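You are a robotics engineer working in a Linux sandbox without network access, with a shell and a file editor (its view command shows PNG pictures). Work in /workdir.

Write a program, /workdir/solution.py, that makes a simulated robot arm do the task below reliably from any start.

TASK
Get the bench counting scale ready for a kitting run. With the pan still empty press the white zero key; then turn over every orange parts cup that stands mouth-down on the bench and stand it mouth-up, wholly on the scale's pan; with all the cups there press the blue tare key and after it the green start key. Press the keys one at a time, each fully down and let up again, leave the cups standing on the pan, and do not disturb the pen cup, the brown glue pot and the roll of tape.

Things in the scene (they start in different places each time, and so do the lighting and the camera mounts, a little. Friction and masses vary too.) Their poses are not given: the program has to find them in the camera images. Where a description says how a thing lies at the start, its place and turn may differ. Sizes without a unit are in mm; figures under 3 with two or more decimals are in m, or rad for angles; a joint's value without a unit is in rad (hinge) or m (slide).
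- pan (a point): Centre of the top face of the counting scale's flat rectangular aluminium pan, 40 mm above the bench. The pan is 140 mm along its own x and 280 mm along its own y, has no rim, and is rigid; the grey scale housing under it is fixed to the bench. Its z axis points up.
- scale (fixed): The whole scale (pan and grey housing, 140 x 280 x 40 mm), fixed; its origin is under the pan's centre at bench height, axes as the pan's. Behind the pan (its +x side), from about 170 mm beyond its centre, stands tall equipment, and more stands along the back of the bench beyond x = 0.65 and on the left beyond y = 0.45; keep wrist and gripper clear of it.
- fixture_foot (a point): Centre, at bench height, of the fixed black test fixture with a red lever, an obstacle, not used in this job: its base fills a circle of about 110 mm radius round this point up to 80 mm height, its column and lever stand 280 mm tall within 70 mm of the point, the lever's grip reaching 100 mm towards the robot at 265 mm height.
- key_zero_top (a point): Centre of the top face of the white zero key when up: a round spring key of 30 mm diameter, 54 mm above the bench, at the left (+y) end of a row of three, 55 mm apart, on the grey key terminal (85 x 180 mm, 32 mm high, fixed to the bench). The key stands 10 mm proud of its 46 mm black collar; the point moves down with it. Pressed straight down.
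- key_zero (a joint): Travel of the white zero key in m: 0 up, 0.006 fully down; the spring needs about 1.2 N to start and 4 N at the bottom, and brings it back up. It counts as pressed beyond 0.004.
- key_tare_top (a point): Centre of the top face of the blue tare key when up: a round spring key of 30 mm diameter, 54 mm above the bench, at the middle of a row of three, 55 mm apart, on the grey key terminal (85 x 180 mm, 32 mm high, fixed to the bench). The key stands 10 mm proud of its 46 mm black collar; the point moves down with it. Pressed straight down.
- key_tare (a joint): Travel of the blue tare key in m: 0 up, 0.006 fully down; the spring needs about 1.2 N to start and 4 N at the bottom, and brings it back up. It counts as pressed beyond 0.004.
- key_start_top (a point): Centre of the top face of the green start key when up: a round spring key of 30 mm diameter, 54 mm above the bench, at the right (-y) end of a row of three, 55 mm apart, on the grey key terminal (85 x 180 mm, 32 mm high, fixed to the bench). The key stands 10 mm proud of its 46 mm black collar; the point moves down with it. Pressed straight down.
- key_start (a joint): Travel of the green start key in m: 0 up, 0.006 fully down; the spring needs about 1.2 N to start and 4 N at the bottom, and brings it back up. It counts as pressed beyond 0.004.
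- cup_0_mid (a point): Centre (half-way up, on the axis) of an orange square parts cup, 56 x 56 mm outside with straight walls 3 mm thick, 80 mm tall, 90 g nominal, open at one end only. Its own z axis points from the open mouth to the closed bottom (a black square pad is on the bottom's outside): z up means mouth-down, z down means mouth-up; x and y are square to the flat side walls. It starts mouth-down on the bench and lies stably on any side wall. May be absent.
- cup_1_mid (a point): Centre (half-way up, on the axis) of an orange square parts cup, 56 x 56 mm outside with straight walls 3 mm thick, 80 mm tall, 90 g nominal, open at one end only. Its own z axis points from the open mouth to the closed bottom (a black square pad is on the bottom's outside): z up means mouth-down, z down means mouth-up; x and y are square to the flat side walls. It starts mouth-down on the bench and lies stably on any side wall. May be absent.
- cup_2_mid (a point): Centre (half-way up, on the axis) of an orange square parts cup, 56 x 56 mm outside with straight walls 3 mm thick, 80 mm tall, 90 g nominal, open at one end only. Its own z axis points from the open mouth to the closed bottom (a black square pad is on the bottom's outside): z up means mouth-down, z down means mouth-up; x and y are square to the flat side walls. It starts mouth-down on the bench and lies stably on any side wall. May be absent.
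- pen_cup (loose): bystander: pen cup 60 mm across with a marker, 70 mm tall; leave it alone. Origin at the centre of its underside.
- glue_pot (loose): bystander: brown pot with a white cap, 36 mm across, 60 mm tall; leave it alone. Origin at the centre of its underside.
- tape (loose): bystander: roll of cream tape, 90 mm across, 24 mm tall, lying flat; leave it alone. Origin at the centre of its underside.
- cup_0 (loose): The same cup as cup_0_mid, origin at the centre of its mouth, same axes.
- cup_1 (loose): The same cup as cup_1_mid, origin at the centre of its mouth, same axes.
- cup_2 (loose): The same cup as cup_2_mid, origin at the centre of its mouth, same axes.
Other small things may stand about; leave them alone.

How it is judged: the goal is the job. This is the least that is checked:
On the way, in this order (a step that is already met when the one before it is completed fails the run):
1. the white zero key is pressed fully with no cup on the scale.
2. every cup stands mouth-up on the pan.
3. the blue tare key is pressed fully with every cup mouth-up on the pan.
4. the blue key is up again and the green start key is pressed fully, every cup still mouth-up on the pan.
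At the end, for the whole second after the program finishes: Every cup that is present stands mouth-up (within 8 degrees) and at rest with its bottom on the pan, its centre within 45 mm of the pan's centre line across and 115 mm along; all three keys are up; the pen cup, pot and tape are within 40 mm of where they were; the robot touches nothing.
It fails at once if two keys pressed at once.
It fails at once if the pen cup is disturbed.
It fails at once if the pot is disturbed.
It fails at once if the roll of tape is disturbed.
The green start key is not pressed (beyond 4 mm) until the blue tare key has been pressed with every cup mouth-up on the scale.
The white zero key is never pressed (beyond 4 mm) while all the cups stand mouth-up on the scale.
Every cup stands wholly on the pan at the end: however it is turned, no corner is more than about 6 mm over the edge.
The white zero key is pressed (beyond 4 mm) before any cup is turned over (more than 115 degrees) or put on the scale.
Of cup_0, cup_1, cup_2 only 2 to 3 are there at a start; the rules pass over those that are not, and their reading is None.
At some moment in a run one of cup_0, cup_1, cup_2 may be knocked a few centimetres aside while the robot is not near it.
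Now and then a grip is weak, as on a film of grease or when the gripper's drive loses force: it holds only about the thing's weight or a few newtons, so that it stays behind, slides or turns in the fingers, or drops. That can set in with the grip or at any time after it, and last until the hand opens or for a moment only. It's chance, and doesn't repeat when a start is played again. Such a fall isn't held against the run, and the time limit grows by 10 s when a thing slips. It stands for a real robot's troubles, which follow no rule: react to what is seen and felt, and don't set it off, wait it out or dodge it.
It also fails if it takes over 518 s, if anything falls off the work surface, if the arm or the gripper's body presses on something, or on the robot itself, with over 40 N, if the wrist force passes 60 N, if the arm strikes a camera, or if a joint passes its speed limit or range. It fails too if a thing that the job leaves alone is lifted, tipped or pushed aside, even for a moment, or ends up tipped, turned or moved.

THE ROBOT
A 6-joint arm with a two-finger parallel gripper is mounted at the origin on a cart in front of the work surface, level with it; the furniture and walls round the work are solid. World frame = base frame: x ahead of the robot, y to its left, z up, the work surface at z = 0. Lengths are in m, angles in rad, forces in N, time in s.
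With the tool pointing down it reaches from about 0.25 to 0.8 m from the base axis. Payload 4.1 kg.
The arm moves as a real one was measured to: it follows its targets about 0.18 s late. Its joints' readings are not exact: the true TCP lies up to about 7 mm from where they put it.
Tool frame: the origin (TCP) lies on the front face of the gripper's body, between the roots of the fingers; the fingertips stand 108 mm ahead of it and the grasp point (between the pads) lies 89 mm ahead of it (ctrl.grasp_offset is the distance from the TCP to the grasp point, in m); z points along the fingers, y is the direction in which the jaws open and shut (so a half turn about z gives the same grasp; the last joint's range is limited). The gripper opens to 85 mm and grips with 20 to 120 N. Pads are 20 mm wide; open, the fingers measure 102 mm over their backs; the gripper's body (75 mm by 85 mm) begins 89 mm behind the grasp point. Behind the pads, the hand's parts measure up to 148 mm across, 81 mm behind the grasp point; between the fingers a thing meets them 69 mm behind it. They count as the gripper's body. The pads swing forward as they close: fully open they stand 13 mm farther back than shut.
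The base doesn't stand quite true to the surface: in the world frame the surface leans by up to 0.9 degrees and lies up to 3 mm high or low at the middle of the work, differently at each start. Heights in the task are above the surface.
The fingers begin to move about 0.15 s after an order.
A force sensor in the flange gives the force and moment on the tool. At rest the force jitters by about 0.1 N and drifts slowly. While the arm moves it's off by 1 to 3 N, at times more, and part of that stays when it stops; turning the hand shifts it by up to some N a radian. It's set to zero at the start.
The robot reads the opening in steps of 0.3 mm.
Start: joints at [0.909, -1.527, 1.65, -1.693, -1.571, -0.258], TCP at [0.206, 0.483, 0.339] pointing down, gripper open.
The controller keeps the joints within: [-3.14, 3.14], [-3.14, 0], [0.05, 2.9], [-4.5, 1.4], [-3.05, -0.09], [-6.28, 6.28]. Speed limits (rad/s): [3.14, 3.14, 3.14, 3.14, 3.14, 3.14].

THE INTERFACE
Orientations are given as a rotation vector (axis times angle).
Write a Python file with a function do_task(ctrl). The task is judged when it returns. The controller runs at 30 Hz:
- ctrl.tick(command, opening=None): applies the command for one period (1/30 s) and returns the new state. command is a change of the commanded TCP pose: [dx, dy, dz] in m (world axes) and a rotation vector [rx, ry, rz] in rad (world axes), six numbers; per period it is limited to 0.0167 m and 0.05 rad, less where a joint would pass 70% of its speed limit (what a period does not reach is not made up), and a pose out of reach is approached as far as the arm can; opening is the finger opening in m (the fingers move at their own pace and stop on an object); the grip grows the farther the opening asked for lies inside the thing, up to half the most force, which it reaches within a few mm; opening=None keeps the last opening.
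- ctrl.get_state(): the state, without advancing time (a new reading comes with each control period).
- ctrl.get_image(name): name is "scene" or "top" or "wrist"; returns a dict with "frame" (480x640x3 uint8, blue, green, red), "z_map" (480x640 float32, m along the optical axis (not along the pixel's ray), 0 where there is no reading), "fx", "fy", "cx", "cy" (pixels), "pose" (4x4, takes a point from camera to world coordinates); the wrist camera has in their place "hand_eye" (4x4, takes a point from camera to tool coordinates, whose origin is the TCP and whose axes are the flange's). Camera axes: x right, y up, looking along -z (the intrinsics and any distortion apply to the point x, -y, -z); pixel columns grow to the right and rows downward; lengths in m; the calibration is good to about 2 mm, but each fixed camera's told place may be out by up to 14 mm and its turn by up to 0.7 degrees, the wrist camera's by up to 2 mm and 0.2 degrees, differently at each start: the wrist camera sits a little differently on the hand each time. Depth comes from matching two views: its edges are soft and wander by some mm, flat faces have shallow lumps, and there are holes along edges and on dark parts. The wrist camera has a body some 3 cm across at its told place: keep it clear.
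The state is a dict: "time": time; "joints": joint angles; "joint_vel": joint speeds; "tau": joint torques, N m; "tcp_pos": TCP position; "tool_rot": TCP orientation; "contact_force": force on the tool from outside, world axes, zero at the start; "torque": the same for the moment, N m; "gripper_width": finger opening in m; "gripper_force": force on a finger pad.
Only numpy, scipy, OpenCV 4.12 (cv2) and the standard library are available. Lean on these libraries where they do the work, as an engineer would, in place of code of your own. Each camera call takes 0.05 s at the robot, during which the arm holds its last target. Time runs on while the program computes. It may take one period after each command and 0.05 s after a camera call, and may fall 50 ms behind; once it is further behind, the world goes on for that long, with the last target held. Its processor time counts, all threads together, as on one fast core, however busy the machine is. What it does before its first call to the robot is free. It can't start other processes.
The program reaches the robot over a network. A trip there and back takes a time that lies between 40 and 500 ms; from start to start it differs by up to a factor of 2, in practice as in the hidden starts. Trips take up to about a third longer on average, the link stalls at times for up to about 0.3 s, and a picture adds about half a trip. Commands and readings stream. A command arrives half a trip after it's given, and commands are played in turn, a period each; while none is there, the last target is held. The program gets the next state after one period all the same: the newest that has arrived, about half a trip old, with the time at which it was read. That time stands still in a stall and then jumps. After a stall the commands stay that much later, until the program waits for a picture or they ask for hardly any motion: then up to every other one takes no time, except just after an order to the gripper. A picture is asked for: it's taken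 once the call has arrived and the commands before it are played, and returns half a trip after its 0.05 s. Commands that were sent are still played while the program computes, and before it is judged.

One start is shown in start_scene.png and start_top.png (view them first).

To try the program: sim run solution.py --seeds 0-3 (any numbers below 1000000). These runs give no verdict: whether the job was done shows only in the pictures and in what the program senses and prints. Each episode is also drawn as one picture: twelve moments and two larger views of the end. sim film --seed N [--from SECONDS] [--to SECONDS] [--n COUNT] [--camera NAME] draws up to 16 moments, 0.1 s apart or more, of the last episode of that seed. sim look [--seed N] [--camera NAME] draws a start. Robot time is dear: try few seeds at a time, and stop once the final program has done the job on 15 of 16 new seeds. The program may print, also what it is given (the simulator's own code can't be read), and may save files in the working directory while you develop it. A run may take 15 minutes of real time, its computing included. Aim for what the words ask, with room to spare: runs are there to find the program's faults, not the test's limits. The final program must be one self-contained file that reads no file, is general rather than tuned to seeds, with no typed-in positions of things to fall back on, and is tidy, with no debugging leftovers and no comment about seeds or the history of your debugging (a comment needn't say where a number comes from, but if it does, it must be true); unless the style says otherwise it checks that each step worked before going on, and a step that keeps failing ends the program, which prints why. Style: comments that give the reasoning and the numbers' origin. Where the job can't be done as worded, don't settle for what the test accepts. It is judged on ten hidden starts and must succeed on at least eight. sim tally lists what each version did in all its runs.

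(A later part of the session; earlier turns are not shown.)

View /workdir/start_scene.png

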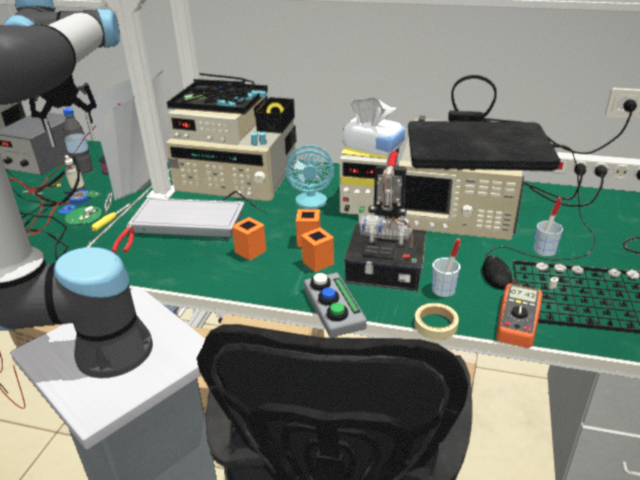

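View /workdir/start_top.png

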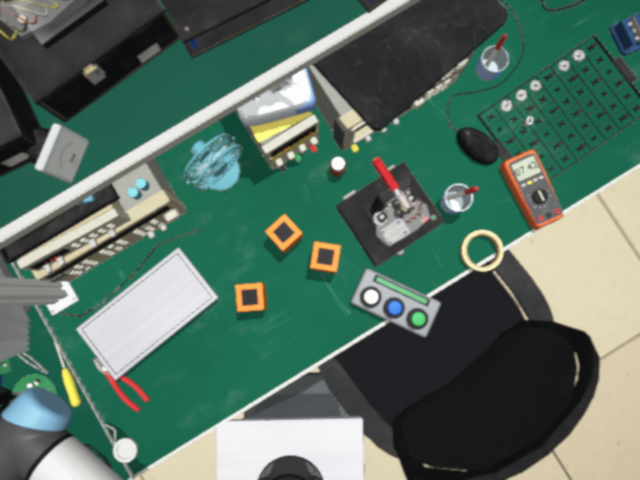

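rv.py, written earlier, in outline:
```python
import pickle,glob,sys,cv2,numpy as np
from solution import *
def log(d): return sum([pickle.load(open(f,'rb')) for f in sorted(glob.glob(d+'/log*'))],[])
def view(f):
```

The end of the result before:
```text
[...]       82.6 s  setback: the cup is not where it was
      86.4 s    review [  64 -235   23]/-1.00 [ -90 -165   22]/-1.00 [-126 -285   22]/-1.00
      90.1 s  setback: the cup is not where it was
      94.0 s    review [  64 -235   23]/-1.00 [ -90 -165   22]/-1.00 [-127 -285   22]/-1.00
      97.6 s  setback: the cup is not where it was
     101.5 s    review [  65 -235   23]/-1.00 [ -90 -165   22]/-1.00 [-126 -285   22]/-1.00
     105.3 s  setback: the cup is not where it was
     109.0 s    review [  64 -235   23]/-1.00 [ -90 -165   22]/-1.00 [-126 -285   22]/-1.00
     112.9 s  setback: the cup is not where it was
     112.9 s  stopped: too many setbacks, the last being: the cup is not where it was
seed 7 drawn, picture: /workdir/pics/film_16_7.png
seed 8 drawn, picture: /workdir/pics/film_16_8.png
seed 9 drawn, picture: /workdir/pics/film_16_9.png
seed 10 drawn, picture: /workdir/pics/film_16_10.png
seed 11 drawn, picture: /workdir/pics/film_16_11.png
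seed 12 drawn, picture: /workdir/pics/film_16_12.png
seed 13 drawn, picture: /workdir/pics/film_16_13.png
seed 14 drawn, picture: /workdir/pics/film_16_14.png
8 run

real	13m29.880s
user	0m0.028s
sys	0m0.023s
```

```bash
cd /workdir; cat > pk.py <<'E'
from rv import *
for d in sys.argv[1:]:
    L=log(d);F=np.array([np.linalg.norm(s['contact_force']) for s in L]);out=[]
    for i in range(len(L)):
        if F[i]>14 and F[i]==F[max(0,i-40):i+40].max() and (not out or L[i]['time']-out[-1][0]>1):out.append((round(L[i]['time'],1),round(F[i]),round(L[i]['gripper_width']*1e3)))
    print(d,[(float(a),b,c) for a,b,c in out])
E
python3 pk.py d/re20e0d d/r7a6066 d/rf60cbc d/r5cc45d d/r1cf308; sed -n '/seed 8: ran/,/seed 9: ran/p' o2.txt | cut -c1-110; sed -n '/seed 14: ran/,$p' o2.txt | head -9; python3 rv.py d/r16db26 img 30 36; cp m.png a.png;python3 rv.py d/r7a6066 img 100 114; cp m.png b.png; python3 rv.py d/r5429c1 img 96 103;cp m.png c.png;python3 rv.py d/rd9802d img 122 132; python3 -c "
import cv2,numpy as np
cv2.imwrite('m.png',np.vstack([cv2.imread(f+'.png') for f in 'abcm']))"
```

View /workdir/m.png

```text
d/re20e0d [(23.4, 24, 0), (37.7, 26, 55), (61.7, 37, 55), (71.4, 38, 56), (89.6, 50, 55), (91.3, 16, 54), (92.7, 16, 54), (151.5, 30, 55), (160.2, 36, 55), (217.2, 19, 55), (246.5, 20, 55), (265.2, 24, 0), (285.7, 24, 0)]
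d/r7a6066 [(20.8, 21, 0), (50.7, 32, 55), (59.1, 16, 56), (78.7, 16, 55), (110.7, 25, 55), (137.9, 16, 55), (168.2, 30, 54), (193.6, 15, 55), (210.8, 21, 0), (229.6, 19, 0)]
d/rf60cbc [(28.3, 22, 0), (63.4, 34, 55), (134.0, 21, 55), (164.7, 23, 55), (184.4, 21, 0), (205.7, 22, 0)]
d/r5cc45d [(20.4, 19, 0), (49.4, 33, 55), (75.0, 18, 55), (102.8, 15, 55), (129.2, 20, 55), (160.8, 33, 55), (184.7, 18, 55), (201.7, 18, 0), (220.1, 19, 0)]
d/r1cf308 [(21.8, 19, 0), (52.4, 28, 55), (62.5, 29, 56), (107.6, 17, 55), (133.8, 14, 55), (163.6, 20, 55), (189.7, 15, 55), (204.6, 18, 0), (220.8, 18, 0)]
seed 8: ran (295.1 s, 12.53 s of it while the program computed)
  peaks (forces smoothed over 0.04 s; joint_speed as a share of its limit): {'wrist_N': 41.7, 'joint_speed': 0
  printed:
    REC d/re20e0d
       9.6 s  found the scale, the keys and 3 cups
      26.2 s  pressed zero: stop at 5.9 mm, 2.6 N half-way up
      29.4 s    review [-178 -216   21]/-1.00 [-114 -192   21]/-1.00 [ -30 -256   20]/-1.00
      29.4 s    plan cup 1 -> on its side at [0.45 0.05 0.04 1.3  0.44 0.  ] room 0.017 cpu 0.6
      41.1 s      held slid 1.4 gap -0.2 F 64 w 55.1 [0.44 0.05 0.04 1.32 0.43 0.02]
      43.6 s      held slid 0.2 gap 34.5 F 63 w 55.1 [0.44 0.05 0.07 1.32 0.43 0.02]
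      48.3 s      held slid 0.3 gap 32.1 F 63 w 55.1 [ 0.32  0.08  0.06  1.08 -1.14  0.  ]
      51.0 s      held slid 0.4 gap 14.9 F 63 w 55.1 [ 0.32  0.08  0.04  1.08 -1.14  0.  ]
      63.0 s  set a cup down on its side
      63.0 s    plan cup 1 -> mouth-up on the pan at [0.32 0.08 0.03 1.08 0.79 0.01] room 0.034 cpu 0.5
      72.0 s      held slid 3.0 gap -0.2 F 6 w 55.7 [0.32 0.07 0.03 1.04 0.8  0.02]
      74.6 s      held slid 35.6 gap -0.1 F 6 w 55.4 [0.32 0.07 0.06 1.04 0.8  0.02]
      77.8 s  no touch felt on setting down; the next look will tell
      79.7 s  setback: the cup slid 36 mm as it was lifted
      81.9 s    review [-198  -87   10]/0.00 [-179 -217   20]/-1.00 [ -31 -257   19]/-1.00
      81.9 s    plan cup 0 -> mouth-up on the pan at [ 0.32  0.08  0.03  1.03  0.61 -0.  ] room 0.038 cpu 0.5
      92.9 s      held slid 1.1 gap -0.4 F 61 w 54.4 [0.31 0.07 0.03 1.03 0.62 0.  ]
      95.5 s      held slid 0.7 gap 34.4 F 63 w 54.4 [0.31 0.07 0.06 1.03 0.62 0.  ]
     100.5 s      held slid 1.5 gap 31.5 F 63 w 54.4 [ 0.36  0.33  0.11  2.26 -0.95  0.  ]
     102.8 s      held slid 1.0 gap 14.6 F 63 w 54.4 [ 0.36  0.33  0.1   2.26 -0.95  0.  ]
     113.8 s  set a cup down mouth-up on the pan
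     119.9 s    review [ 2 81 63]/1.00 [ -33 -257   19]/-1.00 [-178 -217   21]/-1.00
     119.9 s    plan cup 2 -> on its side at [ 0.41 -0.01  0.04  1.85  0.79  0.01] room 0.035 cpu 0.7
     131.5 s      held slid 1.0 gap -0.3 F 63 w 54.8 [ 0.41 -0.01  0.04  1.85  0.78  0.01]
     134.3 s      held slid 0.6 gap 34.2 F 63 w 54.8 [ 0.41 -0.01  0.07  1.85  0.78  0.01]
     138.7 s      held slid 0.4 gap 32.2 F 63 w 54.8 [ 0.38  0.01  0.06  1.47 -0.79 -0.  ]
     141.2 s      held slid 0.4 gap 14.8 F 63 w 54.8 [ 0.38  0.01  0.04  1.47 -0.79 -0.  ]
     152.9 s  set a cup down on its side
     152.9 s    plan cup 2 -> mouth-up on the pan at [ 0.38  0.01  0.03  1.47  0.61 -0.01] room 0.049 cpu 0.3
     163.5 s      held slid 1.4 gap -0.4 F 62 w 54.4 [ 0.38  0.    0.03  1.47  0.61 -0.  ]
     165.8 s      held slid 0.6 gap 34.4 F 63 w 54.4 [ 0.38  0.    0.06  1.47  0.61 -0.  ]
     170.6 s      held slid 0.4 gap 31.3 F 63 w 54.4 [ 0.41  0.27  0.11  2.26 -0.96  0.  ]
     173.1 s      held slid 1.0 gap 14.7 F 63 w 54.4 [ 0.41  0.27  0.1   2.26 -0.96  0.  ]
     184.3 s  set a cup down mouth-up on the pan
     187.3 s    review [ 2 80 62]/1.00 [-1  0 62]/1.00 [ -33 -258   19]/-1.00
     187.3 s    plan cup 2 -> on its side at [ 0.55  0.05  0.04 -0.43 -0.79 -0.  ] room 0.038 cpu 0.7
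     196.5 s      held slid 2.3 gap -0.0 F 63 w 54.8 [ 0.55  0.05  0.04 -0.42 -0.77 -0.01]
     199.0 s      held slid 0.6 gap 34.9 F 63 w 54.8 [ 0.55  0.05  0.07 -0.42 -0.77 -0.01]
     204.4 s      held slid 0.7 gap 32.1 F 63 w 54.8 [ 0.45 -0.02  0.06  0.69  0.78 -0.  ]
     206.8 s      held slid 0.2 gap 15.1 F 63 w 54.8 [ 0.45 -0.02  0.04  0.69  0.78 -0.  ]
     218.5 s  set a cup down on its side
     218.5 s    plan cup 2 -> mouth-up on the pan at [ 0.45 -0.02  0.03  0.69 -0.79 -0.  ] room 0.047 cpu 0.2
     226.4 s      held slid 1.8 gap -0.8 F 62 w 54.8 [ 0.46 -0.01  0.03  0.67 -0.79  0.02]
     228.8 s      held slid 0.3 gap 34.3 F 63 w 54.8 [ 0.46 -0.01  0.06  0.67 -0.79  0.02]
     234.3 s      held slid 0.6 gap 32.2 F 63 w 54.8 [ 0.46  0.21  0.11 -0.88  0.78 -0.  ]
     236.6 s      held slid 0.4 gap 14.8 F 63 w 54.8 [ 0.46  0.21  0.09 -0.88  0.78 -0.  ]
     247.8 s  set a cup down mouth-up on the pan
     251.3 s    review [ 1  0 61]/1.00 [ 1 80 62]/1.00 [ -2 -79  60]/1.00
     268.0 s  pressed tare: stop at 5.9 mm, 2.4 N half-way up
     271.7 s    review [ 0 -1 61]/1.00 [ 1 79 62]/1.00 [ -5 -81  61]/1.00
     288.7 s  pressed start: stop at 5.8 mm, 2.6 N half-way up
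     292.5 s    review [-1  1 61]/1.00 [ 0 79 61]/1.00 [ -5 -80  61]/1.00
     292.5 s  done: the cups stand mouth-up on the pan, zero, tare and start are pressed
seed 9: ran (238.36 s, 9.82 s of it while the program computed)
seed 14: ran (115.7 s, 14.79 s of it while the program computed)
  peaks (forces smoothed over 0.04 s; joint_speed as a share of its limit): {'wrist_N': 18.44, 'joint_speed': 0.42}
  printed:
    REC d/r16db26
      12.5 s  found the scale, the keys and 3 cups
      28.1 s  pressed zero: stop at 7.0 mm, 2.5 N half-way up
      30.7 s    review [  64 -235   23]/-1.00 [ -76 -184   22]/-1.00 [-128 -285   22]/-1.00
      30.7 s    plan cup 1 -> on its side at [ 0.42  0.03  0.04 -0.87 -0.79 -0.  ] room 0.031 cpu 0.7
      34.9 s  setback: the cup is not where it was
d/r16db26/007.pkl 30.6917 [(array([0.572, 0.048, 0.038]), array([ 0.004, -0.002,  1.   ]), np.True_, array([4.552, 0.149, 4.953])), (array([0.424, 0.025, 0.038]), array([0.   , 0.005, 1.   ]), np.True_, array([3.72 , 0.077, 4.346])), (array([ 0.428, -0.088,  0.037]), array([-0.001, -0.011,  1.   ]), np.True_, array([3.29, 0.48, 4.37]))]
d/r16db26/008.pkl 34.9167 [(array([ 0.428, -0.091,  0.036]), array([-0.009, -0.001,  1.   ]), np.True_, array([5.324, 0.624, 6.27 ])), (array([0.569, 0.045, 0.036]), array([0.008, 0.002, 1.   ]), np.True_, array([5.959, 0.231, 6.433]))]
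d/r7a6066/022.pkl 100.175 [(array([0.306, 0.136, 0.062]), array([-0.298,  0.955, -0.002]), np.True_, array([6.063, 0.037, 6.395]))]
d/r7a6066/023.pkl 102.3833 [(array([0.306, 0.136, 0.044]), array([-0.3  ,  0.954, -0.001]), np.True_, array([6.111, 0.056, 6.407]))]
d/r7a6066/024.pkl 113.4667 [(array([0.381, 0.355, 0.08 ]), array([-0.016,  0.015, -1.   ]), np.True_, array([7.062, 0.216, 8.64 ])), (array([0.307, 0.137, 0.029]), array([ 0.284, -0.959, -0.02 ]), np.True_, array([5.409, 0.508, 6.118]))]
d/r5429c1/019.pkl 96.0667 [(array([0.333, 0.334, 0.084]), array([ 0.007,  0.013, -1.   ]), np.True_, array([4.65 , 0.375, 5.194]))]
d/r5429c1/020.pkl 98.1583 [(array([0.332, 0.334, 0.118]), array([-0.003,  0.003, -1.   ]), np.True_, array([4.876, 0.254, 5.274]))]
d/r5429c1/021.pkl 100.1417 [(array([0.379, 0.359, 0.118]), array([ 0.003,  0.014, -1.   ]), np.True_, array([4.856, 0.16 , 5.22 ]))]
d/r5429c1/022.pkl 102.0417 [(array([0.379, 0.359, 0.099]), array([-0.   ,  0.011, -1.   ]), np.True_, array([4.715, 0.345, 5.19 ]))]
d/rd9802d/023.pkl 123.8333 [(array([0.362, 0.021, 0.027]), array([ 0.142, -0.99 , -0.003]), np.True_, array([5.124, 0.611, 5.899]))]
d/rd9802d/024.pkl 131.5667 [(array([0.364, 0.015, 0.028]), array([ 0.14 , -0.99 , -0.009]), np.True_, array([5.957, 0.045, 6.099]))]
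```

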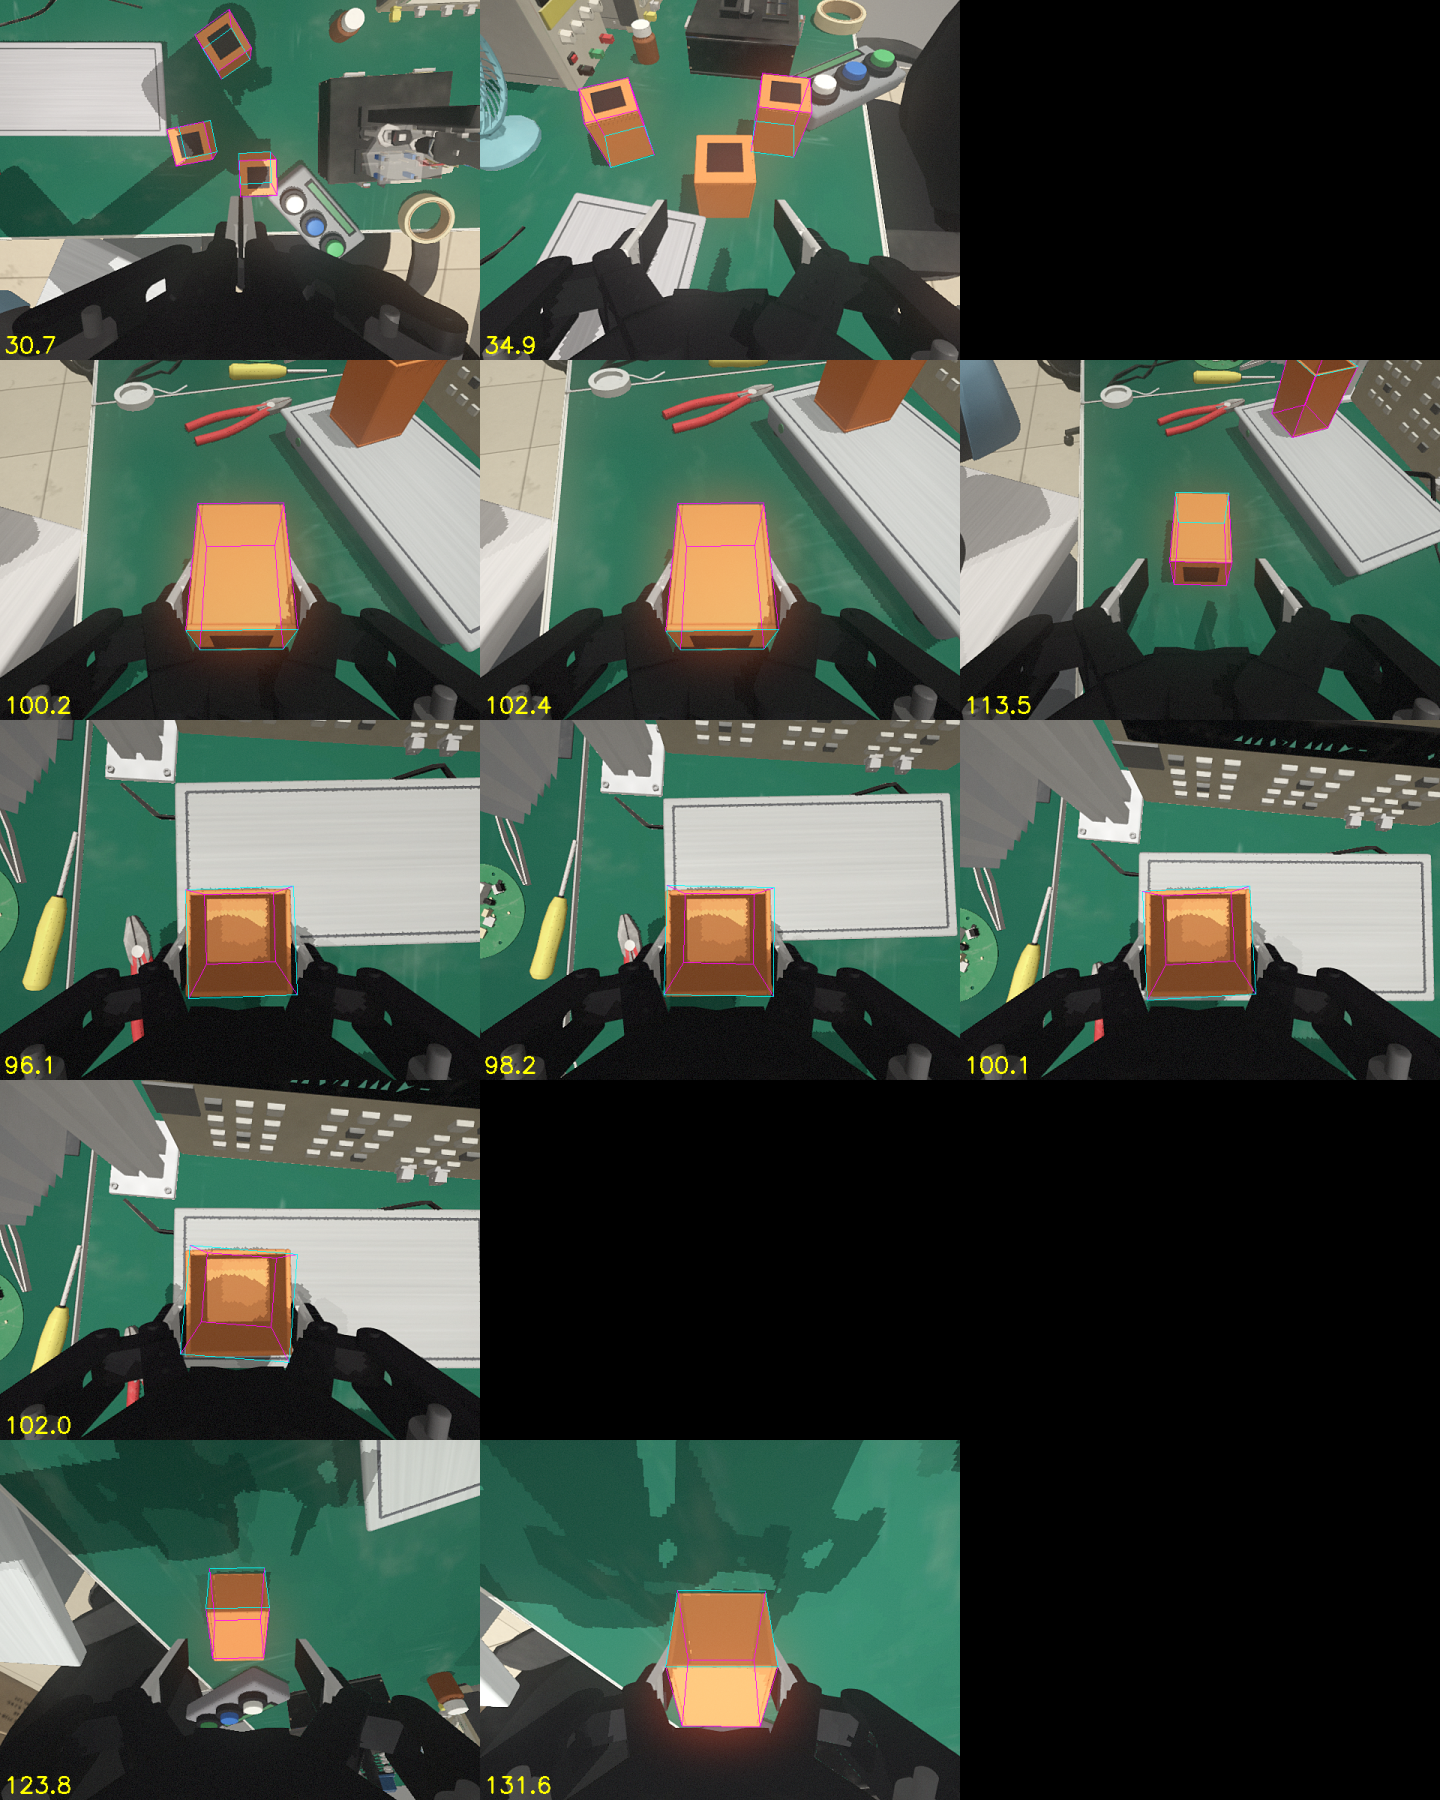

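```bash
cd /workdir; python3 rv.py d/re20e0d log 89.2 90.6 1; python3 rv.py d/re20e0d log 60.8 62.2 3; cat > t7.py <<'E'
from rv import *
ims=[]
for f in ['d/r16db26/008.pkl','d/r7a6066/022.pkl','d/rd9802d/023.pkl','d/rd9802d/024.pkl','d/r5429c1/022.pkl','d/r16db26/007.pkl']:
    n,im,s,v=view(f);a=cv2.applyColorMap(v.hsv[...,2],cv2.COLORMAP_TURBO);a[~v.orange]=im['frame'][~v.orange]//3;ims.append(a)
    print(np.histogram(v.hsv[...,2][v.orange],np.arange(0,271,15))[0])
cv2.imwrite('m.png',np.vstack([np.hstack(ims[:3]),np.hstack(ims[3:])]))
E
python3 t7.py
```

View /workdir/m.png

```text
89.23 [0.341 0.118 0.1  ] [1.112 3.193 3.179] 0.0 73.9
89.26 [0.341 0.118 0.1  ] [1.035 3.245 3.388] 0.0 73.9
89.29 [0.341 0.118 0.1  ] [0.993 3.278 3.629] 0.0 73.9
89.33 [0.341 0.118 0.1  ] [1.284 3.052 3.406] 0.0 73.9
89.35 [0.341 0.118 0.1  ] [1.151 3.292 3.555] 0.0 73.9
89.40 [0.341 0.118 0.1  ] [1.233 3.275 3.506] 0.0 73.9
89.43 [0.341 0.118 0.1  ] [1.178 3.175 3.421] 0.0 73.9
89.47 [0.341 0.118 0.1  ] [1.057 3.118 3.345] 0.0 73.5
89.50 [0.341 0.118 0.1  ] [1.024 3.257 3.328] 0.0 69.3
89.53 [0.341 0.118 0.1  ] [1.143 2.839 3.219] 0.0 64.5
89.57 [0.341 0.118 0.1  ] [1.231 3.078 3.372] 0.0 59.3
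89.60 [0.341 0.118 0.1  ] [-2.92  14.843 47.145] 50.5 54.8
89.63 [0.341 0.118 0.1  ] [-0.56   4.836 13.443] 61.3 54.4
89.67 [0.341 0.118 0.1  ] [ 0.139  5.351 14.933] 61.4 54.4
89.69 [0.341 0.118 0.1  ] [ 0.029  5.34  14.821] 61.4 54.4
89.72 [0.341 0.118 0.1  ] [ 0.093  5.432 14.821] 61.4 54.4
89.76 [0.341 0.118 0.1  ] [ 0.046  5.27  14.867] 61.4 54.4
89.80 [0.341 0.118 0.1  ] [ 0.109  5.376 14.856] 61.4 54.4
89.83 [0.341 0.118 0.1  ] [ 0.26   5.553 15.062] 61.4 54.4
89.86 [0.341 0.118 0.1  ] [ 0.028  5.35  14.959] 61.4 54.4
89.90 [0.341 0.118 0.1  ] [ 0.255  5.438 15.113] 61.4 54.4
89.92 [0.341 0.118 0.1  ] [-0.072  5.139 15.051] 61.4 54.4
89.97 [0.341 0.118 0.1  ] [ 0.187  5.372 14.76 ] 61.4 54.4
90.00 [0.341 0.118 0.1  ] [ 0.033  5.358 14.981] 61.4 54.4
90.03 [0.341 0.118 0.1  ] [ 0.544  5.359 14.917] 61.4 54.4
90.07 [0.341 0.118 0.1  ] [ 0.15   5.468 14.937] 61.4 54.4
90.10 [0.341 0.118 0.1  ] [ 0.201  5.528 15.026] 61.4 54.4
90.13 [0.341 0.118 0.1  ] [ 0.234  5.367 14.978] 61.4 54.4
90.17 [0.341 0.118 0.1  ] [ 0.017  5.344 14.871] 61.4 54.4
90.20 [0.341 0.118 0.1  ] [ 0.241  5.32  14.986] 61.4 54.4
90.22 [0.341 0.118 0.1  ] [ 0.238  5.476 15.135] 61.4 54.4
90.27 [0.341 0.118 0.1  ] [-0.176  5.462 14.873] 61.4 54.4
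90.30 [0.341 0.118 0.1  ] [ 0.176  5.596 14.877] 61.4 54.4
90.33 [0.341 0.118 0.1  ] [ 0.077  5.449 15.016] 61.4 54.4
90.36 [0.341 0.118 0.1  ] [ 0.052  5.413 14.95 ] 61.4 54.4
90.40 [0.341 0.118 0.1  ] [ 0.179  5.423 15.019] 61.4 54.4
90.43 [0.341 0.118 0.1  ] [ 0.149  5.387 15.049] 61.4 54.4
90.47 [0.341 0.118 0.1  ] [ 0.097  5.503 14.983] 61.4 54.4
90.50 [0.341 0.118 0.1  ] [ 0.309  5.493 14.85 ] 61.4 54.4
90.53 [0.341 0.118 0.1  ] [ 0.027  5.393 15.044] 61.4 54.4
90.57 [0.341 0.118 0.1  ] [ 0.366  5.401 14.869] 61.4 54.4
60.81 [0.283 0.004 0.067] [ 0.428  1.666 -7.556] 63.3 55.1
60.91 [0.283 0.004 0.067] [ 0.39   1.416 -7.477] 63.3 55.1
61.00 [0.283 0.004 0.066] [ 0.502  1.234 -7.471] 63.3 55.1
61.11 [0.283 0.004 0.066] [ 0.097  0.764 -5.357] 63.5 55.1
61.20 [0.283 0.004 0.066] [-0.409  0.398 -3.187] 63.7 55.1
61.31 [0.283 0.004 0.066] [-1.751 -1.049  3.324] 64.2 55.1
61.41 [0.283 0.004 0.066] [-3.811 -2.686 10.819] 64.8 55.1
61.50 [0.283 0.004 0.066] [-5.633 -4.234 18.157] 65.4 55.1
61.61 [0.283 0.004 0.066] [-7.998 -6.183 27.284] 66.2 55.1
61.70 [0.283 0.004 0.066] [-9.868 -7.665 34.641] 66.7 55.1
61.81 [0.283 0.004 0.066] [-5.61  -3.166 21.918] 65.6 55.1
61.91 [0.283 0.004 0.066] [ 0.263  1.339 -6.752] 0.0 64.5
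62.01 [0.283 0.004 0.066] [ 0.079  1.447 -6.698] 0.0 73.9
62.11 [0.283 0.004 0.066] [ 0.408  1.492 -6.741] 0.0 73.9
[   0    0    0   26  792  560  537 2415  658  447  535 6971 5281  455  359  518 1510 4504]
[    0     0   531  3474  2835  1572   656   382  6235  6787   731   454   441   378   949 20153     5     0]
[   0    0   17   56   12 1027  113  116  167   99 3525  276   92  103   89  424 4216    0]
[   0    0    0   53  542  145  387   69  112   77   54   65 4147 8374  305  193  706 9027]
[   0    0   11   35   29   27   33   87 8999 1471  647  486 2788 1711  832  560 3642    0]
[   0    0    0    2    4  303  385  362  772  973  592 2599  775  103  138  171  175  782]
```

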